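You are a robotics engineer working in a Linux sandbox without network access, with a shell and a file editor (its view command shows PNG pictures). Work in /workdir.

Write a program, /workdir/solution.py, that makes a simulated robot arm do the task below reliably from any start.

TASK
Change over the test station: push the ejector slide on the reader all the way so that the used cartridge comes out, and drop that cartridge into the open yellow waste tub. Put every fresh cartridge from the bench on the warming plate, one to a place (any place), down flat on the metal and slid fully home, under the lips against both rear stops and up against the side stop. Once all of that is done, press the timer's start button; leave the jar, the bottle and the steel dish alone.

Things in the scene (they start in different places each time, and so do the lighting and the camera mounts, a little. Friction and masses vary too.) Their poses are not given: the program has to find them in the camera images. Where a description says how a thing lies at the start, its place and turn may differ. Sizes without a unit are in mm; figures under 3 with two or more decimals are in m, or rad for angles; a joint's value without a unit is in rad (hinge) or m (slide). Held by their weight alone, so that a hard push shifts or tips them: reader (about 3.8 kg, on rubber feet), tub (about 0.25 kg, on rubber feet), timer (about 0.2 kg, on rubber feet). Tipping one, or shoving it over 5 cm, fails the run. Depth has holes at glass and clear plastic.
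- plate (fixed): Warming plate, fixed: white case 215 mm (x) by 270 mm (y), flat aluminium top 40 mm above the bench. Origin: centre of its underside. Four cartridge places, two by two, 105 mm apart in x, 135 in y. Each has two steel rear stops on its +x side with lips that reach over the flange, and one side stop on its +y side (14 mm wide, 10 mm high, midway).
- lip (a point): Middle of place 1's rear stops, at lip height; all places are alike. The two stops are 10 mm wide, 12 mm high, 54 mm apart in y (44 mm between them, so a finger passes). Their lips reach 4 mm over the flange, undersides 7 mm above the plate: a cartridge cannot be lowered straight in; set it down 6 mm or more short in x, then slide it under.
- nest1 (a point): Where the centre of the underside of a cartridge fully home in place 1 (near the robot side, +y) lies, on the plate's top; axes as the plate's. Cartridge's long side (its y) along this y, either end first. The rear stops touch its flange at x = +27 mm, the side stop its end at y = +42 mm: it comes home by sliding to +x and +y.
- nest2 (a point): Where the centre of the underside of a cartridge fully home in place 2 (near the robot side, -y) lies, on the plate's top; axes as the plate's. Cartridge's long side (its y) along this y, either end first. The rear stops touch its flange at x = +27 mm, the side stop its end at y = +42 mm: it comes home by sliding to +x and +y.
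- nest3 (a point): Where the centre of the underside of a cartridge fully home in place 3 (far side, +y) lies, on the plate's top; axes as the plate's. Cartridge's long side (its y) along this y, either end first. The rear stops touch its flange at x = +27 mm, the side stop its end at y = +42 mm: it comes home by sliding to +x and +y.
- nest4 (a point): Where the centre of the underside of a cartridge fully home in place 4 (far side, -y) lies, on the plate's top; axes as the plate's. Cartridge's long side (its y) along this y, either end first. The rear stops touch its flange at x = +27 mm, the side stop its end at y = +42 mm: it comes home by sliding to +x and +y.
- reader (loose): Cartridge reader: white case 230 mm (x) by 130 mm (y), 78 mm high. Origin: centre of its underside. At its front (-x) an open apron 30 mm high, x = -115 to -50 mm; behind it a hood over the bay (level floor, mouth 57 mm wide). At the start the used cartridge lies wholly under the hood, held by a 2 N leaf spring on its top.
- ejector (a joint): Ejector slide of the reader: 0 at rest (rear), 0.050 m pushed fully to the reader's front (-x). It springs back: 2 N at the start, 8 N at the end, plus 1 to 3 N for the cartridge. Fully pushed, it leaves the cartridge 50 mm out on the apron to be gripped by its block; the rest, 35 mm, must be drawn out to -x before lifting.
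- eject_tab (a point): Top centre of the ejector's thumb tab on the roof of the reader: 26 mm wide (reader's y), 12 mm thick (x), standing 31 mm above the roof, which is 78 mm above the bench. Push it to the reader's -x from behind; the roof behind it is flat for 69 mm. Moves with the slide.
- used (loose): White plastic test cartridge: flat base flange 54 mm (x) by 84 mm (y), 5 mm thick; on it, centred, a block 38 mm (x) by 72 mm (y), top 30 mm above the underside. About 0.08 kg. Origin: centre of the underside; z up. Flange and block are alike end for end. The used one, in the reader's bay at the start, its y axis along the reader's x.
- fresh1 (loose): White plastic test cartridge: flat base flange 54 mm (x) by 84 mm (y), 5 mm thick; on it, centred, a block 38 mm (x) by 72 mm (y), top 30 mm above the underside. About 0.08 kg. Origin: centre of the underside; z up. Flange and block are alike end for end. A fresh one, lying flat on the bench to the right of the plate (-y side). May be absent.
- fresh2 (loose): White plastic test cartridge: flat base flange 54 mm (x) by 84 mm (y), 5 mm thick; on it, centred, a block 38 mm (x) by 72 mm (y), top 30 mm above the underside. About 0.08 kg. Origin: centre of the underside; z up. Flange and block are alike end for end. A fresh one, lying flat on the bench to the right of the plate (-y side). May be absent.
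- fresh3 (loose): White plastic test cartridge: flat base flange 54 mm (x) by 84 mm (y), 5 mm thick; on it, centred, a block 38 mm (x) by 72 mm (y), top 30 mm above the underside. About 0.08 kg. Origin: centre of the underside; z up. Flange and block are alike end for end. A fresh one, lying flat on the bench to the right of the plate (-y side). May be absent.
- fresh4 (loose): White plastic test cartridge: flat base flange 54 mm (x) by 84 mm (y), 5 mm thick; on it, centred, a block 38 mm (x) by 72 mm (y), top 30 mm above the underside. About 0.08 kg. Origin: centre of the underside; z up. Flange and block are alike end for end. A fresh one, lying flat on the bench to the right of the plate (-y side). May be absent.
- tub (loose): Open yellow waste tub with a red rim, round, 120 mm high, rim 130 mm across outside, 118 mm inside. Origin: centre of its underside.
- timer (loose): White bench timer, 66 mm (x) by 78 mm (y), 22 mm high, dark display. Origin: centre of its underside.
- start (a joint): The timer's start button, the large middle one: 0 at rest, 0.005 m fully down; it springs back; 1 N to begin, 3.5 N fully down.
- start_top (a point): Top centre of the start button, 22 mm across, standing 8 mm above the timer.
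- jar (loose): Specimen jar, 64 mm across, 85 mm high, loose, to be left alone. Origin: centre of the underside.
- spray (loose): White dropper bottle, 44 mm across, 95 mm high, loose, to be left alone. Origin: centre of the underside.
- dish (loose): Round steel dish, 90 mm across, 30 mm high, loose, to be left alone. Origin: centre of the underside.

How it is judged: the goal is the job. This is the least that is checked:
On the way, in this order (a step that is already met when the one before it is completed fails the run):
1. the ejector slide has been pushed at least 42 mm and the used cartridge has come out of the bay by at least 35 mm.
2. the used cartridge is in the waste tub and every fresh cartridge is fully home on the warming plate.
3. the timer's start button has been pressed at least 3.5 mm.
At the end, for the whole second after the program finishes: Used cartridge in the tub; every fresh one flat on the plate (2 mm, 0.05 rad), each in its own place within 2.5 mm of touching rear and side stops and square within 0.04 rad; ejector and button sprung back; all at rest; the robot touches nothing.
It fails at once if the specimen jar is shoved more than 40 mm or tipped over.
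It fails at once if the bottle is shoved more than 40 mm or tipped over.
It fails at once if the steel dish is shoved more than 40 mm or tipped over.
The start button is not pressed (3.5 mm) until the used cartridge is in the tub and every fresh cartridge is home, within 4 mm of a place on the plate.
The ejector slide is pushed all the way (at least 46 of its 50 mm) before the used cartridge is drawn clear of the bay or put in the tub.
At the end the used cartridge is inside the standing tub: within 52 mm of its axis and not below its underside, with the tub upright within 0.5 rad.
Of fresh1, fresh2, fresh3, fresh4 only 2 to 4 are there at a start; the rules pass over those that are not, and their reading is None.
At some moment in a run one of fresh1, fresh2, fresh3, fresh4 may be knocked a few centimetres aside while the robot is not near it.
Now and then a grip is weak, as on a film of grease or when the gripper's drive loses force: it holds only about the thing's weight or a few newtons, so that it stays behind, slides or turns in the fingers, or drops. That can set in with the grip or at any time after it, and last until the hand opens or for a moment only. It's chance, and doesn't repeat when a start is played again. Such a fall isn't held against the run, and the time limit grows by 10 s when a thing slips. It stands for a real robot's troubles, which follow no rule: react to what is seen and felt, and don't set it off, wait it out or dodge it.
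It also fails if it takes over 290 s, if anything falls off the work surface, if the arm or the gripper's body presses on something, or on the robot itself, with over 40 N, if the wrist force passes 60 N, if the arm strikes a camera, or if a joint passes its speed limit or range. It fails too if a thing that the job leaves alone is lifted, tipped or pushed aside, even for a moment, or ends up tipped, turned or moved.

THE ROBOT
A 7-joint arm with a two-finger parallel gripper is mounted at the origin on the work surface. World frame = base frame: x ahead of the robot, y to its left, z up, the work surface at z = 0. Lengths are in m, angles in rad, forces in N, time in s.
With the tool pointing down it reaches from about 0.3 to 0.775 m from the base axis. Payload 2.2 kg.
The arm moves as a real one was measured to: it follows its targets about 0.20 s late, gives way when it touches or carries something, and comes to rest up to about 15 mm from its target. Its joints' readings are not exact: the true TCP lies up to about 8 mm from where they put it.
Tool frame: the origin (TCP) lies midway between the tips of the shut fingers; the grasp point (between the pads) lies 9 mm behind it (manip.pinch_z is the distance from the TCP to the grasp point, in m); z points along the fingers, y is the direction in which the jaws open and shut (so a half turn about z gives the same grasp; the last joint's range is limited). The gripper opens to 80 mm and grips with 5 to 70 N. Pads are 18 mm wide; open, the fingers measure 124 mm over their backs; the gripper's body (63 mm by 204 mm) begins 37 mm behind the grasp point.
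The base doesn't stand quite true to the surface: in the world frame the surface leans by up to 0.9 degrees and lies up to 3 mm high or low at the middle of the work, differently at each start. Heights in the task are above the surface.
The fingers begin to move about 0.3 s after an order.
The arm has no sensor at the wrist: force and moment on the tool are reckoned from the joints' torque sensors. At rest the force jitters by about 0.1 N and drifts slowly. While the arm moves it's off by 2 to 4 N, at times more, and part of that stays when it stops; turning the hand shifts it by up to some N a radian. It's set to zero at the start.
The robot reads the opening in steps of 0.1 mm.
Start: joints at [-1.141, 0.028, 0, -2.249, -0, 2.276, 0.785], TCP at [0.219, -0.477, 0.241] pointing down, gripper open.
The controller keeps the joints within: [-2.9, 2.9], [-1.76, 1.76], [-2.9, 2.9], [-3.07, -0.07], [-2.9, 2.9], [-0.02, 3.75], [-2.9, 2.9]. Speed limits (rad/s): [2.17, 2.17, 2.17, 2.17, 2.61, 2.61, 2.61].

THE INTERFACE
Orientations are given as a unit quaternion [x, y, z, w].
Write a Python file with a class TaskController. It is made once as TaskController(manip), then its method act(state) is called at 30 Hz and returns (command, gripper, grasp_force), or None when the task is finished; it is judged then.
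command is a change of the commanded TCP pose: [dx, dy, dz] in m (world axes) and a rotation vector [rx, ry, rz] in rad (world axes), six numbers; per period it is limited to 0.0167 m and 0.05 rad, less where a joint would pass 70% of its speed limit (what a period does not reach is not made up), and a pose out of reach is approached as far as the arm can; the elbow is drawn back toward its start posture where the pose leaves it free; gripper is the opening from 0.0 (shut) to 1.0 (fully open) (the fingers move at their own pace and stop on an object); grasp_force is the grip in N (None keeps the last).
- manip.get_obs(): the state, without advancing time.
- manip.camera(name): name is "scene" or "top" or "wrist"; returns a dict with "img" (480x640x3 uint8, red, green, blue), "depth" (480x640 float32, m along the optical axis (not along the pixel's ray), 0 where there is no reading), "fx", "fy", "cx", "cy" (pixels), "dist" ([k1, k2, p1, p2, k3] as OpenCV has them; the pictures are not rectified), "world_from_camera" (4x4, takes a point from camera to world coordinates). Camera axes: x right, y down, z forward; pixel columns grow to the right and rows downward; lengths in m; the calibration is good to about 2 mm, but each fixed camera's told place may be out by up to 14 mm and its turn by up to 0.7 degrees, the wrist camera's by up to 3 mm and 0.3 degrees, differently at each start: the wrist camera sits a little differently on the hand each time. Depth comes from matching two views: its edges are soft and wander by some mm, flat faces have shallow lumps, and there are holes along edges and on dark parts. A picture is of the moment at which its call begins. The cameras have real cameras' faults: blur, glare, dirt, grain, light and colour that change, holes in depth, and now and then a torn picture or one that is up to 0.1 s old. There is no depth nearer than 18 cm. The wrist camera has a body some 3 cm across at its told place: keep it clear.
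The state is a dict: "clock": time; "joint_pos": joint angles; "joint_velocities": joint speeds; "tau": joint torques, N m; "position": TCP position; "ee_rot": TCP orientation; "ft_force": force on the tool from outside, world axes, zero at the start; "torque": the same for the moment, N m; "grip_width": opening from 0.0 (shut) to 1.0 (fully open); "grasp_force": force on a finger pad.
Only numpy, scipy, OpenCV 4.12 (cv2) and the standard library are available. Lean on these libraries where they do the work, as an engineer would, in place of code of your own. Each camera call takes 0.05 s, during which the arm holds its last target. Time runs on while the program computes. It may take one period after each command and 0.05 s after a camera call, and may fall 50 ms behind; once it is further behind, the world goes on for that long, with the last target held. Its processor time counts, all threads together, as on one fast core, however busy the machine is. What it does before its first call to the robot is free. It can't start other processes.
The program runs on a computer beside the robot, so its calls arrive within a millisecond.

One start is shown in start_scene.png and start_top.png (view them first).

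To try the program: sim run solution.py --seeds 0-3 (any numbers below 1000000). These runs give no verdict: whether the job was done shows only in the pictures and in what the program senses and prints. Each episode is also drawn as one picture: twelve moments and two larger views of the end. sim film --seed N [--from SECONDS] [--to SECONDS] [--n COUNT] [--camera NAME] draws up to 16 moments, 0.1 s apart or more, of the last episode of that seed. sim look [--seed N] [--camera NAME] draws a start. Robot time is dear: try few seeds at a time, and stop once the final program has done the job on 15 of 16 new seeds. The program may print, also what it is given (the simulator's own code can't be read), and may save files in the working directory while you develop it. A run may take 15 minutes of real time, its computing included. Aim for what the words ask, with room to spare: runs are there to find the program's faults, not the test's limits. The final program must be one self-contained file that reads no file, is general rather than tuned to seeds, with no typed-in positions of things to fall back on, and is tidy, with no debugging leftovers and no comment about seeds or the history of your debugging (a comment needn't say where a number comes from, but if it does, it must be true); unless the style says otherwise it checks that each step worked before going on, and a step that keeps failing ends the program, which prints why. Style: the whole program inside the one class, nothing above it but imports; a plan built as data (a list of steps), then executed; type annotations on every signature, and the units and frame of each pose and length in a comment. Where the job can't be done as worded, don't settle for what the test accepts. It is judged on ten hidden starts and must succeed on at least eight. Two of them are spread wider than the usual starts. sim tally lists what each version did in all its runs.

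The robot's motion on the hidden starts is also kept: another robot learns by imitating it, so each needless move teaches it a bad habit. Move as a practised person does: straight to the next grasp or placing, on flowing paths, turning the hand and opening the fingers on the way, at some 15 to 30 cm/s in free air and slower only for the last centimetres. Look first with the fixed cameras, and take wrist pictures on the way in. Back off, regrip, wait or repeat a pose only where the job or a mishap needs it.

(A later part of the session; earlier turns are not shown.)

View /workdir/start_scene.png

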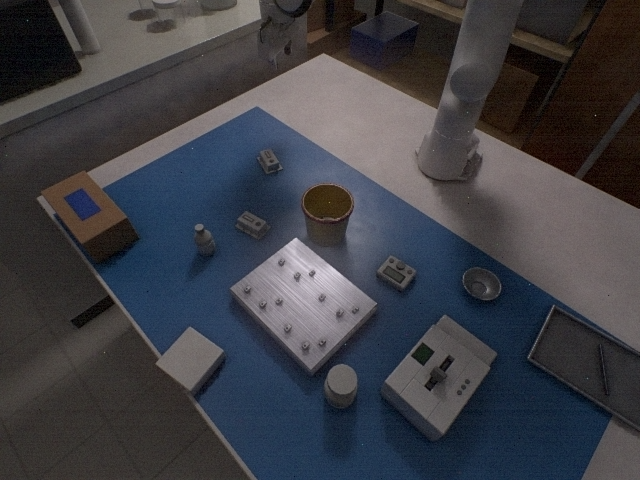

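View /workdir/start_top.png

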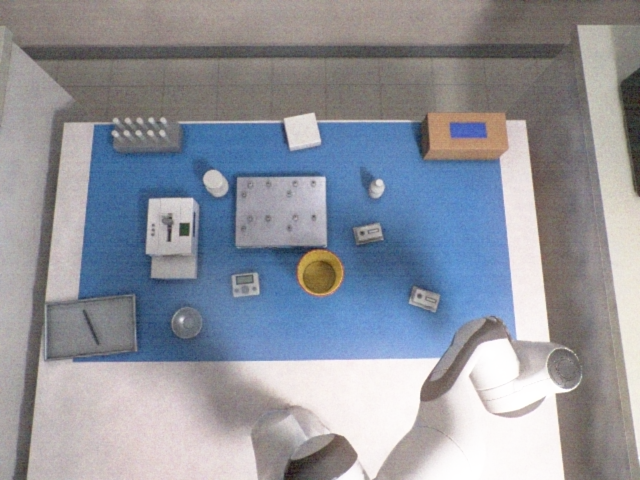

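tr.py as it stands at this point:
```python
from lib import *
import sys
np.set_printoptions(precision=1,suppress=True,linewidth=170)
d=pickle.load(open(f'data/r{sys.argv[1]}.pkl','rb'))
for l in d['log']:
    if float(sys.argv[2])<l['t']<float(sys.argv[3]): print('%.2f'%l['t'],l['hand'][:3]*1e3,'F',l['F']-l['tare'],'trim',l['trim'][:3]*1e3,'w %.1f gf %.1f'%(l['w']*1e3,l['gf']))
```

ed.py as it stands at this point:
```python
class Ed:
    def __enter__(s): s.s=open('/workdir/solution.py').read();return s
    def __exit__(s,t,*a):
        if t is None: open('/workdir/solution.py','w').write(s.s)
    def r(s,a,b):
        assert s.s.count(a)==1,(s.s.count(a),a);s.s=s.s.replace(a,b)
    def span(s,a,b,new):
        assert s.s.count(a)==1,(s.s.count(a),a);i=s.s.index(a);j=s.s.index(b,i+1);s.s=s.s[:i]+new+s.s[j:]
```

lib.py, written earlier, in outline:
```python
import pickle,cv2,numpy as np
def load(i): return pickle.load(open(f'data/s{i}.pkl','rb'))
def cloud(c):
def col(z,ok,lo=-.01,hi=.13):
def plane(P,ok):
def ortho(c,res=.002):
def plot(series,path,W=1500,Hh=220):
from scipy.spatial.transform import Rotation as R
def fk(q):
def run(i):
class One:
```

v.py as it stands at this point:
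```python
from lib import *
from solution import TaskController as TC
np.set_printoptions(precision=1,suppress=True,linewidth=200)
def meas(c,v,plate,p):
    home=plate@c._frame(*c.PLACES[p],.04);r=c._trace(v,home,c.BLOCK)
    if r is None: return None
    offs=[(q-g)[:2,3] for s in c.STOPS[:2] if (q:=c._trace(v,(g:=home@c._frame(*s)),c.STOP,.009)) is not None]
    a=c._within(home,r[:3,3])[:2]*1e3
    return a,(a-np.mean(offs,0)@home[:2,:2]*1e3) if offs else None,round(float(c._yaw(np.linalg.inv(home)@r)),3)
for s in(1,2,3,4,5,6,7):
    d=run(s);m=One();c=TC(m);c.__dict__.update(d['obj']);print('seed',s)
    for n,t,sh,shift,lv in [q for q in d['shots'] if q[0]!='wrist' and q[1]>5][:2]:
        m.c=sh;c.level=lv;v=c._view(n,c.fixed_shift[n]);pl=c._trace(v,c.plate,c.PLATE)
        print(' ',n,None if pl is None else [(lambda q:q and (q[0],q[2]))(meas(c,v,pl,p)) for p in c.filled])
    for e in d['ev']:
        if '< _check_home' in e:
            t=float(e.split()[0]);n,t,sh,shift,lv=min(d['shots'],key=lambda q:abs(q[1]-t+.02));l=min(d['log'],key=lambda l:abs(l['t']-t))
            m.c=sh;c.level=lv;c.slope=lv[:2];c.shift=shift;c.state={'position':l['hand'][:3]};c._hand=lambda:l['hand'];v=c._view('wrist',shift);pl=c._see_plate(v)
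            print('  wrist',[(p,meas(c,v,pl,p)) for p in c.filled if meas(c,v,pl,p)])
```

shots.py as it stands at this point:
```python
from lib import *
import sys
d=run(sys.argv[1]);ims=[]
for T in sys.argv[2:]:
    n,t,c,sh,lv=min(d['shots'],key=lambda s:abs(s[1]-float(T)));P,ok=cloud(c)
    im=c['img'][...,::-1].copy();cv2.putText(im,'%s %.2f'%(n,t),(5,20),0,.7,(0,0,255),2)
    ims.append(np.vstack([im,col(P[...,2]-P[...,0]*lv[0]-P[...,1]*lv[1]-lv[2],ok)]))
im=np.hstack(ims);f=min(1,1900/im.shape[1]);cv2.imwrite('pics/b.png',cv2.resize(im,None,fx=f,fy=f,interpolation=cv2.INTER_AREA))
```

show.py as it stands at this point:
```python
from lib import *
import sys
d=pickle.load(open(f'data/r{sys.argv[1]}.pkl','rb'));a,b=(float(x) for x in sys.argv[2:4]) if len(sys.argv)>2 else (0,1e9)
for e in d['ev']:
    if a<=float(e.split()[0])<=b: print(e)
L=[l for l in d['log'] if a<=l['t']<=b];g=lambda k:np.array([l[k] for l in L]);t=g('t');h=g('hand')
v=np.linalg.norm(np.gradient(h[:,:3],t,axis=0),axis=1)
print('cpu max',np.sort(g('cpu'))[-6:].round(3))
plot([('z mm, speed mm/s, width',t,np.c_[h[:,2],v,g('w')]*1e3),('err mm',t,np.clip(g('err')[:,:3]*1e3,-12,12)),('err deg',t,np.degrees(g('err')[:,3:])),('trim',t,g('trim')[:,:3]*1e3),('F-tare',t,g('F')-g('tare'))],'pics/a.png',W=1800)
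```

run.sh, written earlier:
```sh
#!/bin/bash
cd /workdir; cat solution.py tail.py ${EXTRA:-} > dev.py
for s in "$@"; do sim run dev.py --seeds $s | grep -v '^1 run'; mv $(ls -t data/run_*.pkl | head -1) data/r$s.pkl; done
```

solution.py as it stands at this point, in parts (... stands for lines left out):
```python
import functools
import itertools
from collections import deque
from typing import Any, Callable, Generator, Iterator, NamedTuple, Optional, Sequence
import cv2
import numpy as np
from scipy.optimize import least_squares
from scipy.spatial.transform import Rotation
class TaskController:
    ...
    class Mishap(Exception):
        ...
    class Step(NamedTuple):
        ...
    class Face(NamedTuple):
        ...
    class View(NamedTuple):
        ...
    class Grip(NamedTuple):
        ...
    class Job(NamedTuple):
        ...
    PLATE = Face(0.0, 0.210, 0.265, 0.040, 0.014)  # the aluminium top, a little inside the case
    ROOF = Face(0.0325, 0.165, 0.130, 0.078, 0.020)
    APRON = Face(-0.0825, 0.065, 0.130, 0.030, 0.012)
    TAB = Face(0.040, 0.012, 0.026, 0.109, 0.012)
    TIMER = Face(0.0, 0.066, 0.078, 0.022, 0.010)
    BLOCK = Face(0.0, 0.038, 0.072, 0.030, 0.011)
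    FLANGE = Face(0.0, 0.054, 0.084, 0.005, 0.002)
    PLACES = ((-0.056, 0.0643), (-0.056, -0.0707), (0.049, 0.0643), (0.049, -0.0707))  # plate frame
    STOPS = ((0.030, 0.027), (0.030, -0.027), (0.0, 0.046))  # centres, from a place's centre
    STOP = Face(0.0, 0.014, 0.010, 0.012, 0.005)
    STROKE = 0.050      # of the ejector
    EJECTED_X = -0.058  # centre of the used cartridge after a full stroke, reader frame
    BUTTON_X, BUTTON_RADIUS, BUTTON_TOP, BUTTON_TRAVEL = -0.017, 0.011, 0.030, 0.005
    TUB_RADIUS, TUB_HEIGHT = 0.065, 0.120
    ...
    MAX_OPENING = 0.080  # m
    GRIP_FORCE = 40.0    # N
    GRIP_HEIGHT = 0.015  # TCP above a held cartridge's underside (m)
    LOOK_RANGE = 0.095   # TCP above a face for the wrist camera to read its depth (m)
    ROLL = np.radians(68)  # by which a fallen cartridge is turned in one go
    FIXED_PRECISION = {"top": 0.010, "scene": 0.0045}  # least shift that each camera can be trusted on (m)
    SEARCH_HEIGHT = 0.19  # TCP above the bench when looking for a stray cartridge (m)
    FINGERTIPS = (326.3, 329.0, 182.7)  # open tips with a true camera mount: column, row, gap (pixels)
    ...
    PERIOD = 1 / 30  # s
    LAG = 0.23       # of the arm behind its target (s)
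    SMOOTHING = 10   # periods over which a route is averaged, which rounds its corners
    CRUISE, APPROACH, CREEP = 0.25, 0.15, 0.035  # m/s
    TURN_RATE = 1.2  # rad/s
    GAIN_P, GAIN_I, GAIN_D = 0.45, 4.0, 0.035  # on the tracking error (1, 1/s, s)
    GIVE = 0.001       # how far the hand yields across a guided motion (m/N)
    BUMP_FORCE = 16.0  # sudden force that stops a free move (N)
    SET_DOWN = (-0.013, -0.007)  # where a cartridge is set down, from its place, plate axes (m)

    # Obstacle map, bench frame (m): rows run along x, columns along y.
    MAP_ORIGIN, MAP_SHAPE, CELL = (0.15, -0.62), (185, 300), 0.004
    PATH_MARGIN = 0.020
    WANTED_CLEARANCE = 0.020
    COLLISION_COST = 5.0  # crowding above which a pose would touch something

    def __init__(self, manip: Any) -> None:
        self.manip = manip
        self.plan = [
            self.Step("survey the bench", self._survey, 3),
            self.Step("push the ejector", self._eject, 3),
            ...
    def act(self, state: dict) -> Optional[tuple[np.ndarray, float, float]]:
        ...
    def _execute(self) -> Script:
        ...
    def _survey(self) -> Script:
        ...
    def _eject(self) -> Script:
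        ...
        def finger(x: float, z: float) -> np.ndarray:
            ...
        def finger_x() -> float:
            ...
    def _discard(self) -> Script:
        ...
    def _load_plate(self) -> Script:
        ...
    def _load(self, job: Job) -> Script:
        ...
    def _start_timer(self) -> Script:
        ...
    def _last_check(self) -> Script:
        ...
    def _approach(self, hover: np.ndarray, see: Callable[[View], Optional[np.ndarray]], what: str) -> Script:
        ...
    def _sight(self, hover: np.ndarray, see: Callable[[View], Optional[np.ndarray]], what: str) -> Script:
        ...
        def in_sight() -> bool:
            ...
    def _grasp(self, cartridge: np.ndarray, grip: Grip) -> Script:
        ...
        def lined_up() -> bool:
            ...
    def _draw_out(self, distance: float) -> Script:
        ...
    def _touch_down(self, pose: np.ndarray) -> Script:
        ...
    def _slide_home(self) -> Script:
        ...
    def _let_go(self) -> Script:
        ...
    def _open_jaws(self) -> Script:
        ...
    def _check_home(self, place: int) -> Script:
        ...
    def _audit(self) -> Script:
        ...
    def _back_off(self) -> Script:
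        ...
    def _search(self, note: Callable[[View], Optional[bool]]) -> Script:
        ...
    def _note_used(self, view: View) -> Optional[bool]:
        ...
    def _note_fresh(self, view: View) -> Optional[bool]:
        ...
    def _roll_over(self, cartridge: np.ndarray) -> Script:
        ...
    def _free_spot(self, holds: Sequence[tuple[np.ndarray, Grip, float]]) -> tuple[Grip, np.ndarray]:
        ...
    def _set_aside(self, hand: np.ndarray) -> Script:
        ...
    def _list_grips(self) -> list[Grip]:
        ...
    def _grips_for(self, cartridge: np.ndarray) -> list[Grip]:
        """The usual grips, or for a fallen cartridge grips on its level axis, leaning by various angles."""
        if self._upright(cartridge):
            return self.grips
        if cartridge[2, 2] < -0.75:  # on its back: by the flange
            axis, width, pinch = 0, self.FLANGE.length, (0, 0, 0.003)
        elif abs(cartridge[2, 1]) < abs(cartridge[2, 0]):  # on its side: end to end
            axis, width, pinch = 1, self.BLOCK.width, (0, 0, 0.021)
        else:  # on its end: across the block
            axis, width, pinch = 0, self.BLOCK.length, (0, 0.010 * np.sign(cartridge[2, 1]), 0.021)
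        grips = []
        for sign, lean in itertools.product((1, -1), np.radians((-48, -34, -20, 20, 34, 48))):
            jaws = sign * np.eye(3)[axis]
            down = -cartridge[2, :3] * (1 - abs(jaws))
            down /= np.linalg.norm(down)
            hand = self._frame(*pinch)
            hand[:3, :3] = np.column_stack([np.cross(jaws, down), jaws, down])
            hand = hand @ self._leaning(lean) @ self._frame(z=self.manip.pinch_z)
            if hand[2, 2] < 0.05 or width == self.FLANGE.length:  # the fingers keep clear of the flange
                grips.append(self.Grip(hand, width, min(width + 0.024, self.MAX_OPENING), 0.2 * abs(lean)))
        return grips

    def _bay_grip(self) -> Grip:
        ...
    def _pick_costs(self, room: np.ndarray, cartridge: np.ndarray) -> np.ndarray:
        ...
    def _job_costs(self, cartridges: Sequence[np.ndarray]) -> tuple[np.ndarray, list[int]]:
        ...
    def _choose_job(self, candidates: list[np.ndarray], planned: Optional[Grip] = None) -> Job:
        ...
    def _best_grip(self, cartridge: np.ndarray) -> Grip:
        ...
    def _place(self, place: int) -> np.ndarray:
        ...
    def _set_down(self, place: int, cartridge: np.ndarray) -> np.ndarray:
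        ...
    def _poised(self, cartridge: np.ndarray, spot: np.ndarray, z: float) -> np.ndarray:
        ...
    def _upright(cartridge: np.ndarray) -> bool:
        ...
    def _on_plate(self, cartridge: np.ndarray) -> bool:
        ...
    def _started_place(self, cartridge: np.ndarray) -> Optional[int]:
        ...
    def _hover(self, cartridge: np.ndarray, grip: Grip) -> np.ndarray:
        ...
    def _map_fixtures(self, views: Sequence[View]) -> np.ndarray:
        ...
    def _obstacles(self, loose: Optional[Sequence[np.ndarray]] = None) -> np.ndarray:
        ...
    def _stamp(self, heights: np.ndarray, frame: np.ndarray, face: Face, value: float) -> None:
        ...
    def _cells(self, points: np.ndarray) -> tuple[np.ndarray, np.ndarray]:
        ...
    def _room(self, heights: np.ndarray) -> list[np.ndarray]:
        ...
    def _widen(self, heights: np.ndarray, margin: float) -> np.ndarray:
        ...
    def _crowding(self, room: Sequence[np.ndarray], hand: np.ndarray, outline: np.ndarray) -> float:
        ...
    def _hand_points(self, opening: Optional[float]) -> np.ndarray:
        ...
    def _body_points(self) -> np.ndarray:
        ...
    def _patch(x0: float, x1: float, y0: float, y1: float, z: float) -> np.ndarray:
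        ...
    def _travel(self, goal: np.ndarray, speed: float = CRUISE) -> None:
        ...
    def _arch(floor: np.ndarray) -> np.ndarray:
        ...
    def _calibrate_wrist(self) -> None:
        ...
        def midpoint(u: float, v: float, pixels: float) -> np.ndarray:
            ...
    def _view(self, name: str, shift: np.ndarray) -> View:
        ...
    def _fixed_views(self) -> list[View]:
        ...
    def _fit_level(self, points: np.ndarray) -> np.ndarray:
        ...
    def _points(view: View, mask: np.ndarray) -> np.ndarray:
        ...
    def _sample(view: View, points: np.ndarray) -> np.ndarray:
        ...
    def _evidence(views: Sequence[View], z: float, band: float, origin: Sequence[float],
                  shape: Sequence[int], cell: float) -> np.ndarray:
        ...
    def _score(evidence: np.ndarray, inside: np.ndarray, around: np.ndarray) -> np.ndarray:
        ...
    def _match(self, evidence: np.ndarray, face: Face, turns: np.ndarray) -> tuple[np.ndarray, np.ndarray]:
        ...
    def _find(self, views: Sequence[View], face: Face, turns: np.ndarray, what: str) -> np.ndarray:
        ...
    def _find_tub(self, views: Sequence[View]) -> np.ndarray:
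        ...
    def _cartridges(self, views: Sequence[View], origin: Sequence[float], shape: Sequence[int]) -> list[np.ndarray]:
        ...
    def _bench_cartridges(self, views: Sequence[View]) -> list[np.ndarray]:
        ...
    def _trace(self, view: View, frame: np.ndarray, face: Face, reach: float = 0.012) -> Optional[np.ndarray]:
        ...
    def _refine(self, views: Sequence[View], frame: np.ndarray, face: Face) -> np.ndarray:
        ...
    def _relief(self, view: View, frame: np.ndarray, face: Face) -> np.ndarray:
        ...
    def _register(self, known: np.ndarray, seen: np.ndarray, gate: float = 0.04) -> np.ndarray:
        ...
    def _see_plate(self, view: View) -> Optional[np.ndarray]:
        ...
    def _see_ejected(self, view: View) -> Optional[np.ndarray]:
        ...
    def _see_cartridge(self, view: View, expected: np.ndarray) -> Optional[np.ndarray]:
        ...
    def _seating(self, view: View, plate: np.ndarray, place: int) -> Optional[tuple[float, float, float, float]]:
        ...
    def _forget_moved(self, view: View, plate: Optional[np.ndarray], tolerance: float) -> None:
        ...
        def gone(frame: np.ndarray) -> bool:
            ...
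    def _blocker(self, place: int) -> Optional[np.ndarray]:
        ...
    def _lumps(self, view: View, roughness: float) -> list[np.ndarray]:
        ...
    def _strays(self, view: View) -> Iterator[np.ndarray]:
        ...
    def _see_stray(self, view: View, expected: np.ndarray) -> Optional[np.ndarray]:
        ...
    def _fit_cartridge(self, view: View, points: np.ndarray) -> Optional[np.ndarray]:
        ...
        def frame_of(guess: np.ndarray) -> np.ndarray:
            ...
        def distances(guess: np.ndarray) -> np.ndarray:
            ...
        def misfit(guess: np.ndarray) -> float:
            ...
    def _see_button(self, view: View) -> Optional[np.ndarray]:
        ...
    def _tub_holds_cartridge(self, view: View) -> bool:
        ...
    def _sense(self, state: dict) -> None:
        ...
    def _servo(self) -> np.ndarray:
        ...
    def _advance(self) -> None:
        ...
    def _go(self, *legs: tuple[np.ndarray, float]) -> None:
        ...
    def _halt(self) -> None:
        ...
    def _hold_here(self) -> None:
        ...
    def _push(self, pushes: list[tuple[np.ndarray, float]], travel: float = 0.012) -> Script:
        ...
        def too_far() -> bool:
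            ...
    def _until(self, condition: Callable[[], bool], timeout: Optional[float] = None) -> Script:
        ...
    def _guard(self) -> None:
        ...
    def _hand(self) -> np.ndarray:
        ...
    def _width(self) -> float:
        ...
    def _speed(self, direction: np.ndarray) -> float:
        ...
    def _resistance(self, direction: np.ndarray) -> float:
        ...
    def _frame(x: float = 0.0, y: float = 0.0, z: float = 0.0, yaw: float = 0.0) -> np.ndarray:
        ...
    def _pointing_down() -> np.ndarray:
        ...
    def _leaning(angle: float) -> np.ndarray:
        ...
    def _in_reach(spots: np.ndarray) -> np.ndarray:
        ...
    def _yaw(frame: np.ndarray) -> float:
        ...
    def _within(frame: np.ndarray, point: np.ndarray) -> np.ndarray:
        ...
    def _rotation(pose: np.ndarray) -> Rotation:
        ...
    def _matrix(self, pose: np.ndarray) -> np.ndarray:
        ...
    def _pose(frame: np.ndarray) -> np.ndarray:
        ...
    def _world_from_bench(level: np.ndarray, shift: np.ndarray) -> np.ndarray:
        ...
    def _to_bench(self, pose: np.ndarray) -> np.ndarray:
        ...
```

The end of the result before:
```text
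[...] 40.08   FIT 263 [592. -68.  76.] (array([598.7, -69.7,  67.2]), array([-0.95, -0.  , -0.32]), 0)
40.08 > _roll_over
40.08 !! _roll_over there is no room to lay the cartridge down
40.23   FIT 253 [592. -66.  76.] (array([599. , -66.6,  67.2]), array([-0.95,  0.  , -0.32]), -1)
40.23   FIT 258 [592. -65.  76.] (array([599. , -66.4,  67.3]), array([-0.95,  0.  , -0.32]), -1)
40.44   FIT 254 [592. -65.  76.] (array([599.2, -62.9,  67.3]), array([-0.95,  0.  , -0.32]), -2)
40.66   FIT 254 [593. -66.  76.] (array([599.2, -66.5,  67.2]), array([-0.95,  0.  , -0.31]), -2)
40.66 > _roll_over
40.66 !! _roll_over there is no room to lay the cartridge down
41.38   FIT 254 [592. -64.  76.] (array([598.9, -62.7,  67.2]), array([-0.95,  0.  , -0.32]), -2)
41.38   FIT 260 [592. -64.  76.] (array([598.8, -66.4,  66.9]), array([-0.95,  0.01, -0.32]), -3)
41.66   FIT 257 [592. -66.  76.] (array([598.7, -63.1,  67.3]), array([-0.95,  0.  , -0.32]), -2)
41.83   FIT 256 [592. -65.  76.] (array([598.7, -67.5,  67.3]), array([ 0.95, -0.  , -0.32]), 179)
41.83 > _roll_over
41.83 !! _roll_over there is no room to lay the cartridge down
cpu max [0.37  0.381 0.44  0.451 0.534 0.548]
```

```bash
cd /workdir; python3 tr.py 3 14.7 15.8; python3 tr.py 2 8.2 9.0; sim film --seed 3 --from 13.5 --to 16.5 --n 12 --camera wrist
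```

```text
14.72 [ 542.  -329.9   21. ] F [-2.3  0.7 -0.8] trim [ 21.  -23.5  13.2] w 80.0 gf 0.0
14.76 [ 542.3 -329.9   19.7] F [-2.4  0.6 -0.8] trim [ 20.9 -23.4  13.1] w 80.0 gf 0.0
14.79 [ 542.6 -329.9   18.5] F [-2.4  0.2 -0.9] trim [ 20.8 -23.4  13.1] w 80.0 gf 0.0
14.82 [ 542.9 -329.8   17.5] F [-2.1 -0.1 -0.8] trim [ 20.7 -23.3  13.1] w 80.0 gf 0.0
14.86 [ 543.1 -329.7   16.6] F [-1.8 -0.2 -0.7] trim [ 20.6 -23.2  13.1] w 80.0 gf 0.0
14.89 [ 543.3 -329.6   15.9] F [-1.9 -0.1 -0.7] trim [ 20.4 -23.2  13.1] w 80.0 gf 0.0
14.93 [ 543.5 -329.6   15.4] F [-2.  -0.1 -0.7] trim [ 20.3 -23.1  13.2] w 80.0 gf 0.0
14.96 [ 543.6 -329.5   15. ] F [-2.   0.  -0.8] trim [ 20.1 -23.   13.3] w 80.0 gf 0.0
14.99 [ 543.7 -329.5   14.8] F [-2.1 -0.  -0.8] trim [ 20.  -23.   13.5] w 80.0 gf 0.0
15.03 [ 543.8 -329.4   14.7] F [-2.3 -0.1 -0.8] trim [ 19.8 -22.9  13.4] w 80.0 gf 0.0
15.06 [ 543.9 -329.4   14.7] F [-2.4 -0.2 -0.7] trim [ 19.7 -22.8  13.4] w 78.9 gf 0.0
15.09 [ 544.  -329.4   14.7] F [-2.4 -0.3 -0.8] trim [ 19.4 -22.7  13.4] w 76.6 gf 0.0
15.12 [ 544.  -329.4   14.7] F [-2.2 -0.3 -0.7] trim [ 19.3 -22.7  13.4] w 73.8 gf 0.2
15.16 [ 544.1 -329.4   14.7] F [-2.4 -0.3 -0. ] trim [ 19.1 -22.6  13.5] w 71.3 gf 40.1
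15.19 [ 544.1 -329.5   14.7] F [-2.1 -0.1  0.3] trim [ 18.9 -22.5  13.5] w 71.3 gf 40.0
15.22 [ 544.2 -329.5   14.7] F [-1.9 -0.1  0.5] trim [ 18.7 -22.3  13.6] w 71.3 gf 40.0
15.26 [ 544.2 -329.6   14.7] F [-1.8  0.   0.5] trim [ 18.4 -22.2  13.6] w 71.3 gf 40.0
15.29 [ 544.3 -329.6   14.7] F [-1.5 -0.   0.3] trim [ 18.2 -22.1  13.6] w 71.3 gf 40.0
15.32 [ 544.4 -329.7   14.7] F [-1.3 -0.1 -0.2] trim [ 17.9 -22.   13.6] w 71.3 gf 40.0
15.36 [ 544.5 -329.7   14.8] F [-1.1 -0.1 -0.7] trim [ 17.6 -21.8  13.7] w 71.3 gf 40.0
15.39 [ 544.7 -329.8   15. ] F [-0.8 -0.2 -1.2] trim [ 17.1 -21.7  14.9] w 71.5 gf 12.6
15.43 [ 545.  -329.8   15.4] F [-0.7 -0.3 -1.5] trim [ 16.7 -21.6  16.4] w 71.5 gf 7.4
15.46 [ 545.4 -329.9   16.3] F [-0.5 -0.5 -1.9] trim [ 15.9 -21.4  18.1] w 71.5 gf 6.5
15.49 [ 546.3 -330.    17.8] F [-0.4 -0.4 -2.3] trim [ 14.6 -21.1  19.8] w 71.5 gf 6.3
15.53 [ 547.6 -330.    20.2] F [-0.2 -0.5 -2.4] trim [ 13.  -20.7  21.5] w 71.5 gf 6.3
15.56 [ 549.1 -329.8   23.4] F [ 0.2 -1.1 -2.2] trim [ 11.3 -19.6  22.8] w 71.5 gf 6.3
15.59 [ 550.6 -329.    27.4] F [ 0.3 -1.  -1.7] trim [  9.8 -18.5  24. ] w 71.3 gf 6.2
15.62 [ 552.  -327.6   32.1] F [ 1.  -0.5 -0.5] trim [5.3 4.  4.1] w 66.1 gf 0.0
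15.66 [ 553.2 -325.3   37.5] F [ 1.9 -0.7  0.5] trim [ 3.4  0.2 -4.7] w 59.6 gf 0.0
15.69 [ 554.2 -322.    43.2] F [ 2.7 -1.   0.6] trim [ 2.8 -3.  -9.1] w 52.8 gf 0.0
15.72 [ 554.8 -317.7   48.7] F [ 3.6 -1.   1.6] trim [  2.7  -7.2 -13.5] w 46.2 gf 0.0
15.76 [ 554.9 -313.2   53.1] F [ 4.3 -0.1  2.6] trim [  2.7 -11.5 -16.9] w 39.7 gf 0.0
15.79 [ 554.5 -309.2   55.2] F [4.3 0.4 4.2] trim [  3.1 -15.2 -18.2] w 32.9 gf 0.0
8.23 [588.3 -87.5  54.9] F [ 0.5 -0.6 -0.1] trim [ 6.6 -1.7 -0.6] w 76.6 gf 0.0
8.27 [588.4 -87.5  54.9] F [ 0.4 -0.6 -0.1] trim [ 6.4 -1.6 -0.6] w 73.8 gf 0.0
8.30 [588.4 -87.6  55. ] F [ 0.4 -0.5 -0.1] trim [ 6.3 -1.5 -0.6] w 71.3 gf 40.1
8.33 [588.4 -87.6  55. ] F [ 0.3 -0.5 -0. ] trim [ 6.3 -1.4 -0.6] w 71.3 gf 40.0
8.37 [588.4 -87.6  55. ] F [ 0.2 -0.4  0.3] trim [ 6.1 -1.4 -0.6] w 71.3 gf 40.0
8.40 [588.4 -87.6  55. ] F [ 0.2 -0.3  0.4] trim [ 6.  -1.3 -0.6] w 71.3 gf 40.0
8.43 [588.4 -87.6  55. ] F [ 0.1 -0.3  0.6] trim [ 5.9 -1.2 -0.6] w 71.3 gf 40.0
8.47 [588.4 -87.6  55. ] F [ 0.1 -0.3  0.6] trim [ 5.8 -1.1 -0.6] w 71.3 gf 40.0
8.50 [588.4 -87.6  55. ] F [ 0.3 -0.3  0.4] trim [ 5.7 -1.  -0.6] w 71.5 gf 22.5
8.53 [588.4 -87.6  55. ] F [ 0.2 -0.2  0.2] trim [ 5.3 -0.9 -0.6] w 71.5 gf 7.1
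8.57 [588.5 -87.6  55. ] F [ 0.3 -0.2 -0.1] trim [ 4.9 -0.8 -0.6] w 71.6 gf 3.8
8.60 [588.4 -87.6  55. ] F [ 0.3 -0.2 -0.3] trim [ 4.4 -0.7 -0.6] w 71.6 gf 3.2
8.63 [588.4 -87.6  55. ] F [ 0.2 -0.2 -0.3] trim [ 3.8 -0.5 -0.6] w 71.6 gf 3.1
8.67 [588.5 -87.6  55. ] F [ 0.2 -0.2 -0.3] trim [ 3.1 -0.4 -0.5] w 71.6 gf 3.1
8.70 [588.5 -87.7  55.1] F [ 0.1 -0.2 -0.7] trim [ 2.3 -0.2  0.5] w 71.6 gf 3.1
8.73 [588.7 -87.7  55.5] F [ 0.  -0.2 -1.3] trim [ 1.2 -0.   1.8] w 71.5 gf 3.1
8.77 [589.1 -87.8  56.5] F [-0.1 -0.4 -1.7] trim [-0.2  0.2  3.3] w 71.5 gf 3.1
8.80 [589.8 -87.9  58.1] F [ 0.4 -0.9 -1.8] trim [-1.9  0.4  4.8] w 71.5 gf 3.1
8.83 [590.5 -87.8  60.6] F [ 0.6 -1.  -1.7] trim [-3.5  0.5  6.5] w 71.5 gf 3.1
8.87 [591.1 -87.5  63.9] F [ 0.7 -0.6 -1.4] trim [-4.8  1.1  7.9] w 71.5 gf 3.1
8.90 [591.4 -86.9  68.4] F [ 1.2 -0.5 -1.8] trim [-5.9  1.8  9.1] w 71.2 gf 2.8
8.93 [591.6 -85.8  73.9] F [ 1.3 -0.4 -2.1] trim [-4.3  4.5  4. ] w 64.7 gf 0.0
8.97 [591.7 -84.3  80.6] F [ 1.2 -0.3 -2.2] trim [-4.5  2.  -6.8] w 58.2 gf 0.0
picture: /workdir/pics/part_0_3.png
```

```bash
cd /workdir; python3 - <<'E'
from ed import Ed
with Ed() as e:
    e.r("""            raised_body = self._body_points() + (0, 0, 0.005)
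            crowding = (self._crowding(room, hand, self._hand_points(grip.opening))
                        + self._crowding(room, hand, self._within(grip.hand, raised_body)))
""","""            outline = np.vstack([self._hand_points(grip.opening), self._within(grip.hand, self._body_points())])
            crowding = self._crowding(room, self._frame(z=0.004) @ hand, outline)
""")
    e.r("""            excess = [abs((points - frame[:3, 3]) @ frame[:3, :3] - centre) - half for centre, half in boxes]
            return np.min([e.max(axis=1) for e in excess], axis=0)
""","""            excess = [abs(self._within(frame, points) - centre) - half + rounding for centre, half in boxes]
            return np.min([np.linalg.norm(np.maximum(e, 0), axis=1) + np.minimum(e.max(axis=1), 0)
                           for e in excess], axis=0) - rounding
""")
    e.r("        middle = boxes[0][0]\n","        middle = boxes[0][0]\n        rounding = 0.006  # of the model's edges (m), which centres it on a face seen alone\n")
    e.r("""        fits = [least_squares(distances, np.r_[centre, Rotation.from_euler("xyz", (*rest, degrees + turn), True).as_rotvec()],
                              loss="soft_l1", f_scale=0.001, x_scale=(0.03, 0.03, 0.03, 1, 1, 1), max_nfev=15).x
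                for rest in rests for turn in (0, 90)]
        best = min(fits, key=misfit)
""","""        starts = [np.r_[centre, Rotation.from_euler("xyz", (*rest, degrees + turn), degrees=True).as_rotvec()]
                  for rest in rests for turn in (0, 90)]
        best = settle(min((settle(start, 10) for start in starts), key=misfit), 40)
""")
    e.r("        def misfit(","""        def settle(guess: np.ndarray, rounds: int) -> np.ndarray:
            return least_squares(lambda g: 1000 * distances(g), guess, loss="soft_l1", max_nfev=rounds,
                                 x_scale=(0.03, 0.03, 0.03, 1, 1, 1)).x

        def misfit(""")
    e.r("len(lump) // 250","len(lump) // 400")
    e.r("self.trim = np.clip(self.trim, -0.005, 0.005)","self.trim = self.free_trim.copy()")
    e.r("self.trim = np.clip(self.trim + change, -0.06, 0.06)","self.trim = np.clip(self.trim + change, -0.12, 0.12)\n        if not self.in_contact:\n            self.free_trim += 0.02 * (self.trim - self.free_trim)")
    e.r("        self.error = np.zeros(6)  ","        self.free_trim = np.zeros(6)     # its slow average out of contact\n        self.error = np.zeros(6)  ")
    e.r("np.linalg.norm(gap[3:]) / self.TURN_RATE, 1e-9)","np.linalg.norm(gap[3:] / self.TURN_RATES), 1e-9)")
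    e.r("TURN_RATE = 1.2  # rad/s","TURN_RATES = (0.6, 0.6, 1.2)  # of the tilts and the yaw (rad/s)")
E
cat > v.py <<'E'
from lib import *
import time
from solution import TaskController as TC
np.set_printoptions(precision=2,suppress=True,linewidth=200)
for s,ts in((2,(6.0,6.4,21.7,22.3,22.4,23.1,23.4,24,25)),(3,(5.6,6.1,6.2,13,34.2,35.6,36.7,37.4))):
    d=run(s);m=One();m.pinch_z=.0088;c=TC(m);c.__dict__.update(d['obj'])
    for T in ts:
        n,t,sh,shift,lv=min(d['shots'],key=lambda q:abs(q[1]-T));l=min(d['log'],key=lambda l:abs(l['t']-t))
        c.filled=[] if T<14 else d['obj']['filled']
        m.c=sh;c.level=lv;c.slope=lv[:2];c.state={'position':l['hand'][:3]};v=c._view('wrist',np.zeros(2)+d['shots'][-1][3]);c.whereabouts=l['hand'][:2]
        t0=time.time();f=next(c._strays(v),None)
        if f is None: print(s,T,None);continue
        print(s,T,f[:3,3]*1e3,f[2,:3],np.degrees(c._yaw(f)).round(1),'%.2f'%(time.time()-t0), '' if c._upright(f) else c._pick_costs(c._room(c._obstacles()),f))
E
OMP_NUM_THREADS=1 python3 v.py; python3 shots.py 2 22.3; cp pics/b.png pics/c.png;python3 shots.py 3 35.6 6.1
```

View /workdir/pics/b.png

```text
2 6.0 [593.49 -83.55  40.  ] [0. 0. 1.] -1.8 0.13 
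2 6.4 [593.7  -83.65  40.  ] [0. 0. 1.] -1.6 0.22 
2 21.7 [695.87 -47.48  69.93] [ 0. -0. -1.] 25.0 0.23 [6.59 4.74 3.17 4.89 4.94 4.99 4.94 4.9  4.85 3.13 4.7  5.74]
2 22.3 [696.23 -47.3   69.91] [ 0.  0. -1.] 24.7 0.21 [6.59 4.74 3.17 4.89 4.94 4.99 4.94 4.9  4.85 3.13 4.7  5.74]
2 22.4 [696.23 -47.3   69.91] [ 0.  0. -1.] 24.7 0.22 [6.59 4.74 3.17 4.89 4.94 4.99 4.94 4.9  4.85 3.13 4.7  5.74]
2 23.1 [696.09 -48.24  69.87] [ 0.  0. -1.] 24.8 0.20 [6.59 4.94 4.69 4.89 4.94 4.99 4.94 4.9  4.85 4.65 4.9  5.74]
2 23.4 [696.12 -48.58  69.87] [ 0. -0. -1.] 24.6 0.19 [6.59 4.94 4.69 4.89 4.94 4.99 4.94 4.9  4.85 4.65 4.9  5.74]
2 24 [696.38 -48.32  69.87] [ 0.  0. -1.] 24.3 0.17 [6.59 4.94 4.69 4.69 4.94 4.99 4.94 4.9  4.65 4.65 4.9  5.74]
2 25 [696.1  -48.59  69.85] [ 0.  0. -1.] 24.8 0.20 [6.59 4.94 4.69 4.89 4.94 4.99 4.94 4.9  4.85 4.65 4.9  5.74]
3 5.6 [ 458.11 -259.69    0.  ] [0. 0. 1.] 1.6 0.35 
3 6.1 [ 458.17 -260.26    0.  ] [0. 0. 1.] 2.0 0.39 
3 6.2 [ 458.19 -259.92    0.  ] [0. 0. 1.] 1.9 0.39 
3 13 [ 538.66 -330.17    0.  ] [0. 0. 1.] 4.4 0.19 
3 34.2 [599.93 -68.37  67.96] [-0.94 -0.01 -0.34] -0.3 0.20 [5.59 5.04 5.09 5.24 5.19 5.75]
3 35.6 [600.79 -65.47  67.99] [-0.94 -0.   -0.33] -0.7 0.21 [5.19 4.84 4.89 5.04 4.99 5.35]
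3 36.7 [600.73 -65.36  67.97] [-0.94  0.   -0.33] -1.3 0.22 [5.19 4.84 4.89 5.04 5.   5.35]
3 37.4 [600.95 -64.42  68.05] [-0.94  0.   -0.33] -1.6 0.19 [5.19 4.84 4.89 5.04 4.99 5.35]
```

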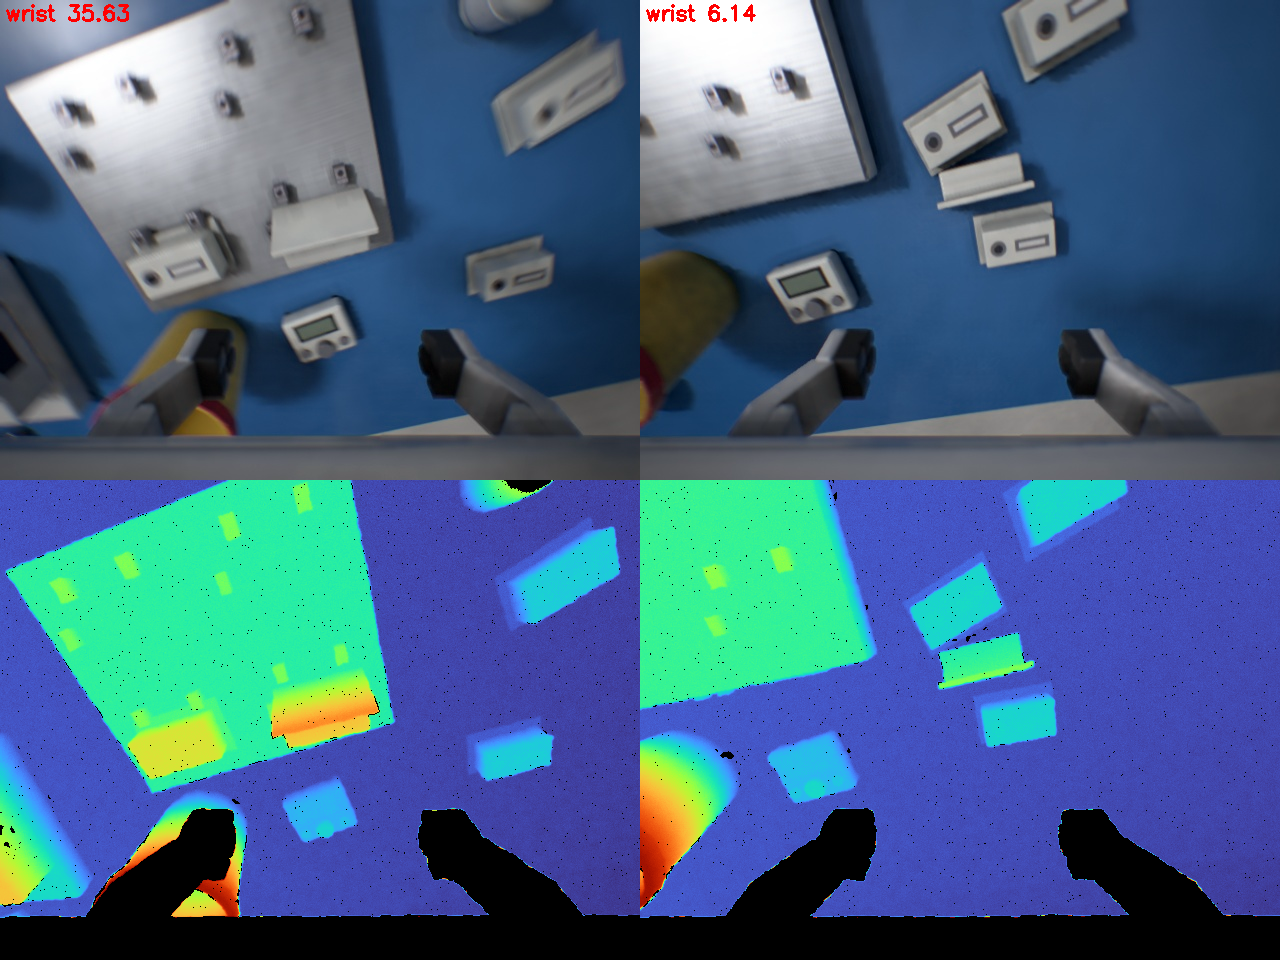

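```bash
cd /workdir; python3 - <<'E'
from ed import Ed
with Ed() as e:
    e.r("self.FLANGE.length, (0, 0, 0.003)","self.FLANGE.length, (0, 0, 0)")
    e.r("self.BLOCK.width, (0, 0, 0.021)","self.BLOCK.width, (0.011 * np.sign(cartridge[2, 0]), 0, 0.021)")
    e.r("COLLISION_COST = 5.0","COLLISION_COST = 7.0")
E
EXTRA=drop.py ./run.sh 2 3; rm SKIP; EXTRA=drop.py ./run.sh 8; for s in 2 3 8; do echo = $s; python3 show.py $s | grep -E 'DROP|FIT|!!|SEAT|> _grasp|roll|cpu' | awk '!/FIT/{if(f)print f;f="";print} /FIT/{f=$0}' | sed 's/array//g';done
```

```text
seed 2: ran (85.6 s, 3.33 s of it while the program computed)
  peaks (forces smoothed over 0.04 s; joint_speed as a share of its limit): {'wrist_N': 12.8, 'joint_speed': 0.61}
  printed:
    4.9 s, load the warming plate, try 1: the cartridge slipped out of the grip
    19.3 s, load the warming plate, try 2: the cartridge slipped out of the grip
    31.1 s, load the warming plate, try 3: the cartridge slipped out of the grip
    36.8 s, load the warming plate, try 4: the cartridge is off by x -2.5, y -1.9, z 0.0 mm and 0.094 rad
    41.9 s, load the warming plate, try 5: the cartridge is off by x -2.0, y -1.5, z 0.1 mm and 0.088 rad
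    46.9 s, load the warming plate, try 6: the cartridge is off by x -1.7, y -1.4, z 0.2 mm and 0.081 rad
    52.2 s, load the warming plate, try 7: the cartridge is off by x -1.4, y -1.2, z 0.1 mm and 0.062 rad
    57.2 s, load the warming plate, try 8: the cartridge is off by x -1.2, y -0.8, z 0.1 mm and 0.057 rad
    62.3 s, load the warming plate, try 9: the cartridge is off by x -0.8, y -0.8, z 0.1 mm and 0.042 rad
    67.3 s, load the warming plate, try 10: the cartridge is off by x -0.5, y -0.8, z 0.2 mm and 0.033 rad
    77.4 s, load the warming plate, try 11: the cartridge slipped out of the grip
    83.5 s, load the warming plate, try 12: the cartridge is off by x -2.2, y -1.2, z 0.1 mm and 0.053 rad
    Giving up: could not load the warming plate in 12 tries.
seed 2 drawn, picture: /workdir/pics/film_31_2.png
seed 3: ran (90.19 s, 2.56 s of it while the program computed)
  peaks (forces smoothed over 0.04 s; joint_speed as a share of its limit): {'wrist_N': 14.5, 'joint_speed': 0.7}
  printed:
    5.3 s, load the warming plate, try 1: the cartridge slipped out of the grip
    29.0 s, load the warming plate, try 2: the cartridge slipped out of the grip
    42.5 s, load the warming plate, try 3: the cartridge slipped out of the grip
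    48.4 s, load the warming plate, try 4: the cartridge is off by x -4.1, y -0.1, z 0.0 mm and -0.114 rad
    53.7 s, load the warming plate, try 5: the cartridge is off by x -2.9, y 0.3, z 0.2 mm and -0.091 rad
    59.0 s, load the warming plate, try 6: the cartridge is off by x -2.0, y 0.4, z 0.0 mm and -0.058 rad
    69.4 s, load the warming plate, try 7: the cartridge slipped out of the grip
    77.6 s, load the warming plate, try 8: the cartridge is off by x -2.1, y -0.3, z 0.3 mm and 0.047 rad
    Done: used cartridge in the tub, 4 fresh ones home, timer started.
seed 3 drawn, picture: /workdir/pics/film_32_3.png
seed 8: ran (47.15 s, 0.78 s of it while the program computed)
  peaks (forces smoothed over 0.04 s; joint_speed as a share of its limit): {'wrist_N': 15.25, 'joint_speed': 0.48}
  printed:
    11.6 s, drop the used cartridge in the tub, try 1: the cartridge slipped out of the grip
    32.2 s, load the warming plate, try 1: the cartridge slipped out of the grip
    Done: used cartridge in the tub, 2 fresh ones home, timer started.
seed 8 drawn, picture: /workdir/pics/film_33_8.png
= 2
1.92 > _grasp 0.072 0.25
4.37 DROP [ 492. -301.   67.]
5.73   FIT 447 [ 489. -202.   28.] (([ 484.8, -203.7,    0. ]), ([0., 0., 1.]), 29)
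6.53 > _grasp 0.072 0.25
12.31 SEAT [1.7 0.1 0.5]
15.18 > _grasp 0.038 0.0
18.73 DROP [592. -25. 112.]
19.29 !! _touch_down the cartridge slipped out of the grip
20.23   FIT 401 [594.  68.  70.] (([594.5,  71.4,  40. ]), ([0., 0., 1.]), 0)
20.23 > _grasp 0.038 0.18
23.88 SEAT [-0.4 -0.7  0.8]
26.95 > _grasp 0.072 0.25
30.40 DROP [ 556. -118.  119.]
31.07 !! _touch_down the cartridge slipped out of the grip
32.04   FIT 403 [593. -57.  69.] (([590.4, -56.8,  40. ]), ([0., 0., 1.]), 3)
32.04 > _grasp 0.072 0.25
34.98 SEAT [ 0.3 -0.7  0.1]
36.75 !! _check_home the cartridge is off by x -2.5, y -1.9, z 0.0 mm and 0.094 rad
37.49   FIT 405 [599. -51.  69.] (([595.6, -51.3,  40. ]), ([0., 0., 1.]), 2)
37.49 > _grasp 0.072 0.25
40.12 SEAT [ 0.8 -0.   0. ]
41.88 !! _check_home the cartridge is off by x -2.0, y -1.5, z 0.1 mm and 0.088 rad
42.69   FIT 410 [599. -51.  69.] (([595.8, -51.1,  40. ]), ([0., 0., 1.]), 1)
42.69 > _grasp 0.072 0.25
45.17 SEAT [ 0.8 -0.3 -0.2]
46.93 !! _check_home the cartridge is off by x -1.7, y -1.4, z 0.2 mm and 0.081 rad
47.71   FIT 408 [599. -52.  69.] (([595.8, -51.2,  40. ]), ([0., 0., 1.]), -180)
47.71 > _grasp 0.072 0.25
50.40 SEAT [ 1.1 -0.3 -0.1]
52.17 !! _check_home the cartridge is off by x -1.4, y -1.2, z 0.1 mm and 0.062 rad
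52.96   FIT 411 [599. -51.  69.] (([596.3, -51.4,  40. ]), ([0., 0., 1.]), 179)
52.96 > _grasp 0.072 0.25
55.42 SEAT [ 1.4 -0.5 -0.2]
57.18 !! _check_home the cartridge is off by x -1.2, y -0.8, z 0.1 mm and 0.057 rad
58.03   FIT 407 [600. -51.  69.] (([596.6, -51.4,  40. ]), ([0., 0., 1.]), 179)
58.03 > _grasp 0.072 0.25
60.52 SEAT [ 1.4 -0.9 -0. ]
62.29 !! _check_home the cartridge is off by x -0.8, y -0.8, z 0.1 mm and 0.042 rad
63.06   FIT 414 [599. -52.  69.] (([596.3, -51.8,  40. ]), ([0., 0., 1.]), 179)
63.06 > _grasp 0.072 0.25
65.56 SEAT [ 1.3 -0.9 -0. ]
67.33 !! _check_home the cartridge is off by x -0.5, y -0.8, z 0.2 mm and 0.033 rad
68.11   FIT 414 [599. -52.  69.] (([596.4, -52. ,  40. ]), ([0., 0., 1.]), 179)
68.11 > _grasp 0.072 0.25
70.65 SEAT [ 1.3 -1.  -0.1]
73.50 > _grasp 0.038 0.0
76.75 DROP [ 660. -122.  115.]
77.42 !! _touch_down the cartridge slipped out of the grip
78.37   FIT 426 [680. -68.  70.] (([679.7, -64.4,  40. ]), ([0., 0., 1.]), 1)
78.37 > _grasp 0.038 0.16
81.77 SEAT [-1.5  2.3 -2.1]
83.53 !! _check_home the cartridge is off by x -2.2, y -1.2, z 0.1 mm and 0.053 rad
cpu max [0.473 0.476 0.483 0.484 0.497 0.602]
= 3
1.73 > _grasp 0.072 0.25
4.78 DROP [ 493. -221.   90.]
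6.60   FIT 415 [ 493. -104.   35.] (([ 499. , -103.1,   27.9]), ([ 0.95,  0.  , -0.32]), -177)
6.60 > _roll_over
6.60 > _grasp 0.072 0.17
13.70 < _roll_over [ 534.3 -330.1   35.7] F [0.2 0.3 0.4] w 78.6
15.13   FIT 433 [ 547. -327.   28.] (([ 541.7, -327.2,    0. ]), ([0., 0., 1.]), 178)
16.73 > _grasp 0.038 0.18
23.07 SEAT [ 1.5 -3.2 -6.9]
25.32 > _grasp 0.038 0.0
28.43 DROP [ 601. -105.  101.]
31.18   FIT 422 [650.   4.  71.] (([657.6,   0. ,  46.4]), ([0.  , 0.15, 0.99]), 167)
31.18 > _grasp 0.072 0.25
36.08 SEAT [7.7 2.  5.2]
38.99 > _grasp 0.038 0.0
41.94 DROP [ 532. -145.  107.]
42.51 !! _touch_down the cartridge slipped out of the grip
43.51   FIT 424 [585. -65.  70.] (([584.9, -71.4,  40. ]), ([0., 0., 1.]), 174)
43.51 > _grasp 0.038 0.0
46.58 SEAT [-2.1 -6.  -1. ]
48.35 !! _check_home the cartridge is off by x -4.1, y -0.1, z 0.0 mm and -0.114 rad
49.12   FIT 401 [593. -65.  70.] (([592.6, -71.2,  40. ]), ([0., 0., 1.]), 176)
49.12 > _grasp 0.038 0.0
51.95 SEAT [-1.5 -6.8  0.5]
53.72 !! _check_home the cartridge is off by x -2.9, y 0.3, z 0.2 mm and -0.091 rad
54.48   FIT 405 [593. -65.  70.] (([593.2, -70.8,  40. ]), ([0., 0., 1.]), 178)
54.48 > _grasp 0.038 0.0
57.19 SEAT [-0.8 -7.   0.6]
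58.96 !! _check_home the cartridge is off by x -2.0, y 0.4, z 0.0 mm and -0.058 rad
59.74   FIT 406 [594. -65.  70.] (([593.9, -70.9,  40. ]), ([0., 0., 1.]), 179)
59.74 > _grasp 0.038 0.16
62.83 SEAT [-0.4 -6.8  1.3]
65.49 > _grasp 0.072 0.41
68.81 DROP [648. -61. 116.]
69.38 !! _touch_down the cartridge slipped out of the grip
70.60   FIT 412 [671.  53.  68.] (([664.8,  54.2,  40. ]), ([0., 0., 1.]), 164)
70.60 > _grasp 0.072 0.25
75.79 SEAT [-6.  -1.   3.9]
77.56 !! _check_home the cartridge is off by x -2.1, y -0.3, z 0.3 mm and 0.047 rad
79.82   FIT 449 [691.  71.  70.] (([691.3,  65.9,  40. ]), ([0., 0., 1.]), 4)
79.82 > _grasp 0.038 0.0
82.73 SEAT [ 0.1  3.  -0.3]
cpu max [0.337 0.433 0.478 0.491 0.597 0.686]
= 8
7.67 > _grasp 0.038 0.0
11.05 DROP [389. 317.  70.]
11.62 !! _discard the cartridge slipped out of the grip
14.79   FIT 438 [380. 197.  28.] (([386.4, 190.7,   0. ]), ([0., 0., 1.]), 52)
14.79 > _grasp 0.038 0.34
18.50 DROP [437. 119. 151.]
20.83 > _grasp 0.038 0.0
26.62 SEAT [ 1.3 -0.8 -1.6]
28.98 > _grasp 0.038 0.0
31.60 DROP [ 607. -241.   77.]
33.83   FIT 444 [ 643. -156.   47.] (([ 642. , -152. ,   20.1]), ([0.  , 0.48, 0.88]), 5)
33.83 > _grasp 0.038 0.18
39.78 SEAT [1.1 2.6 0.7]
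cpu max [0.205 0.244 0.245 0.254 0.254 0.602]
```

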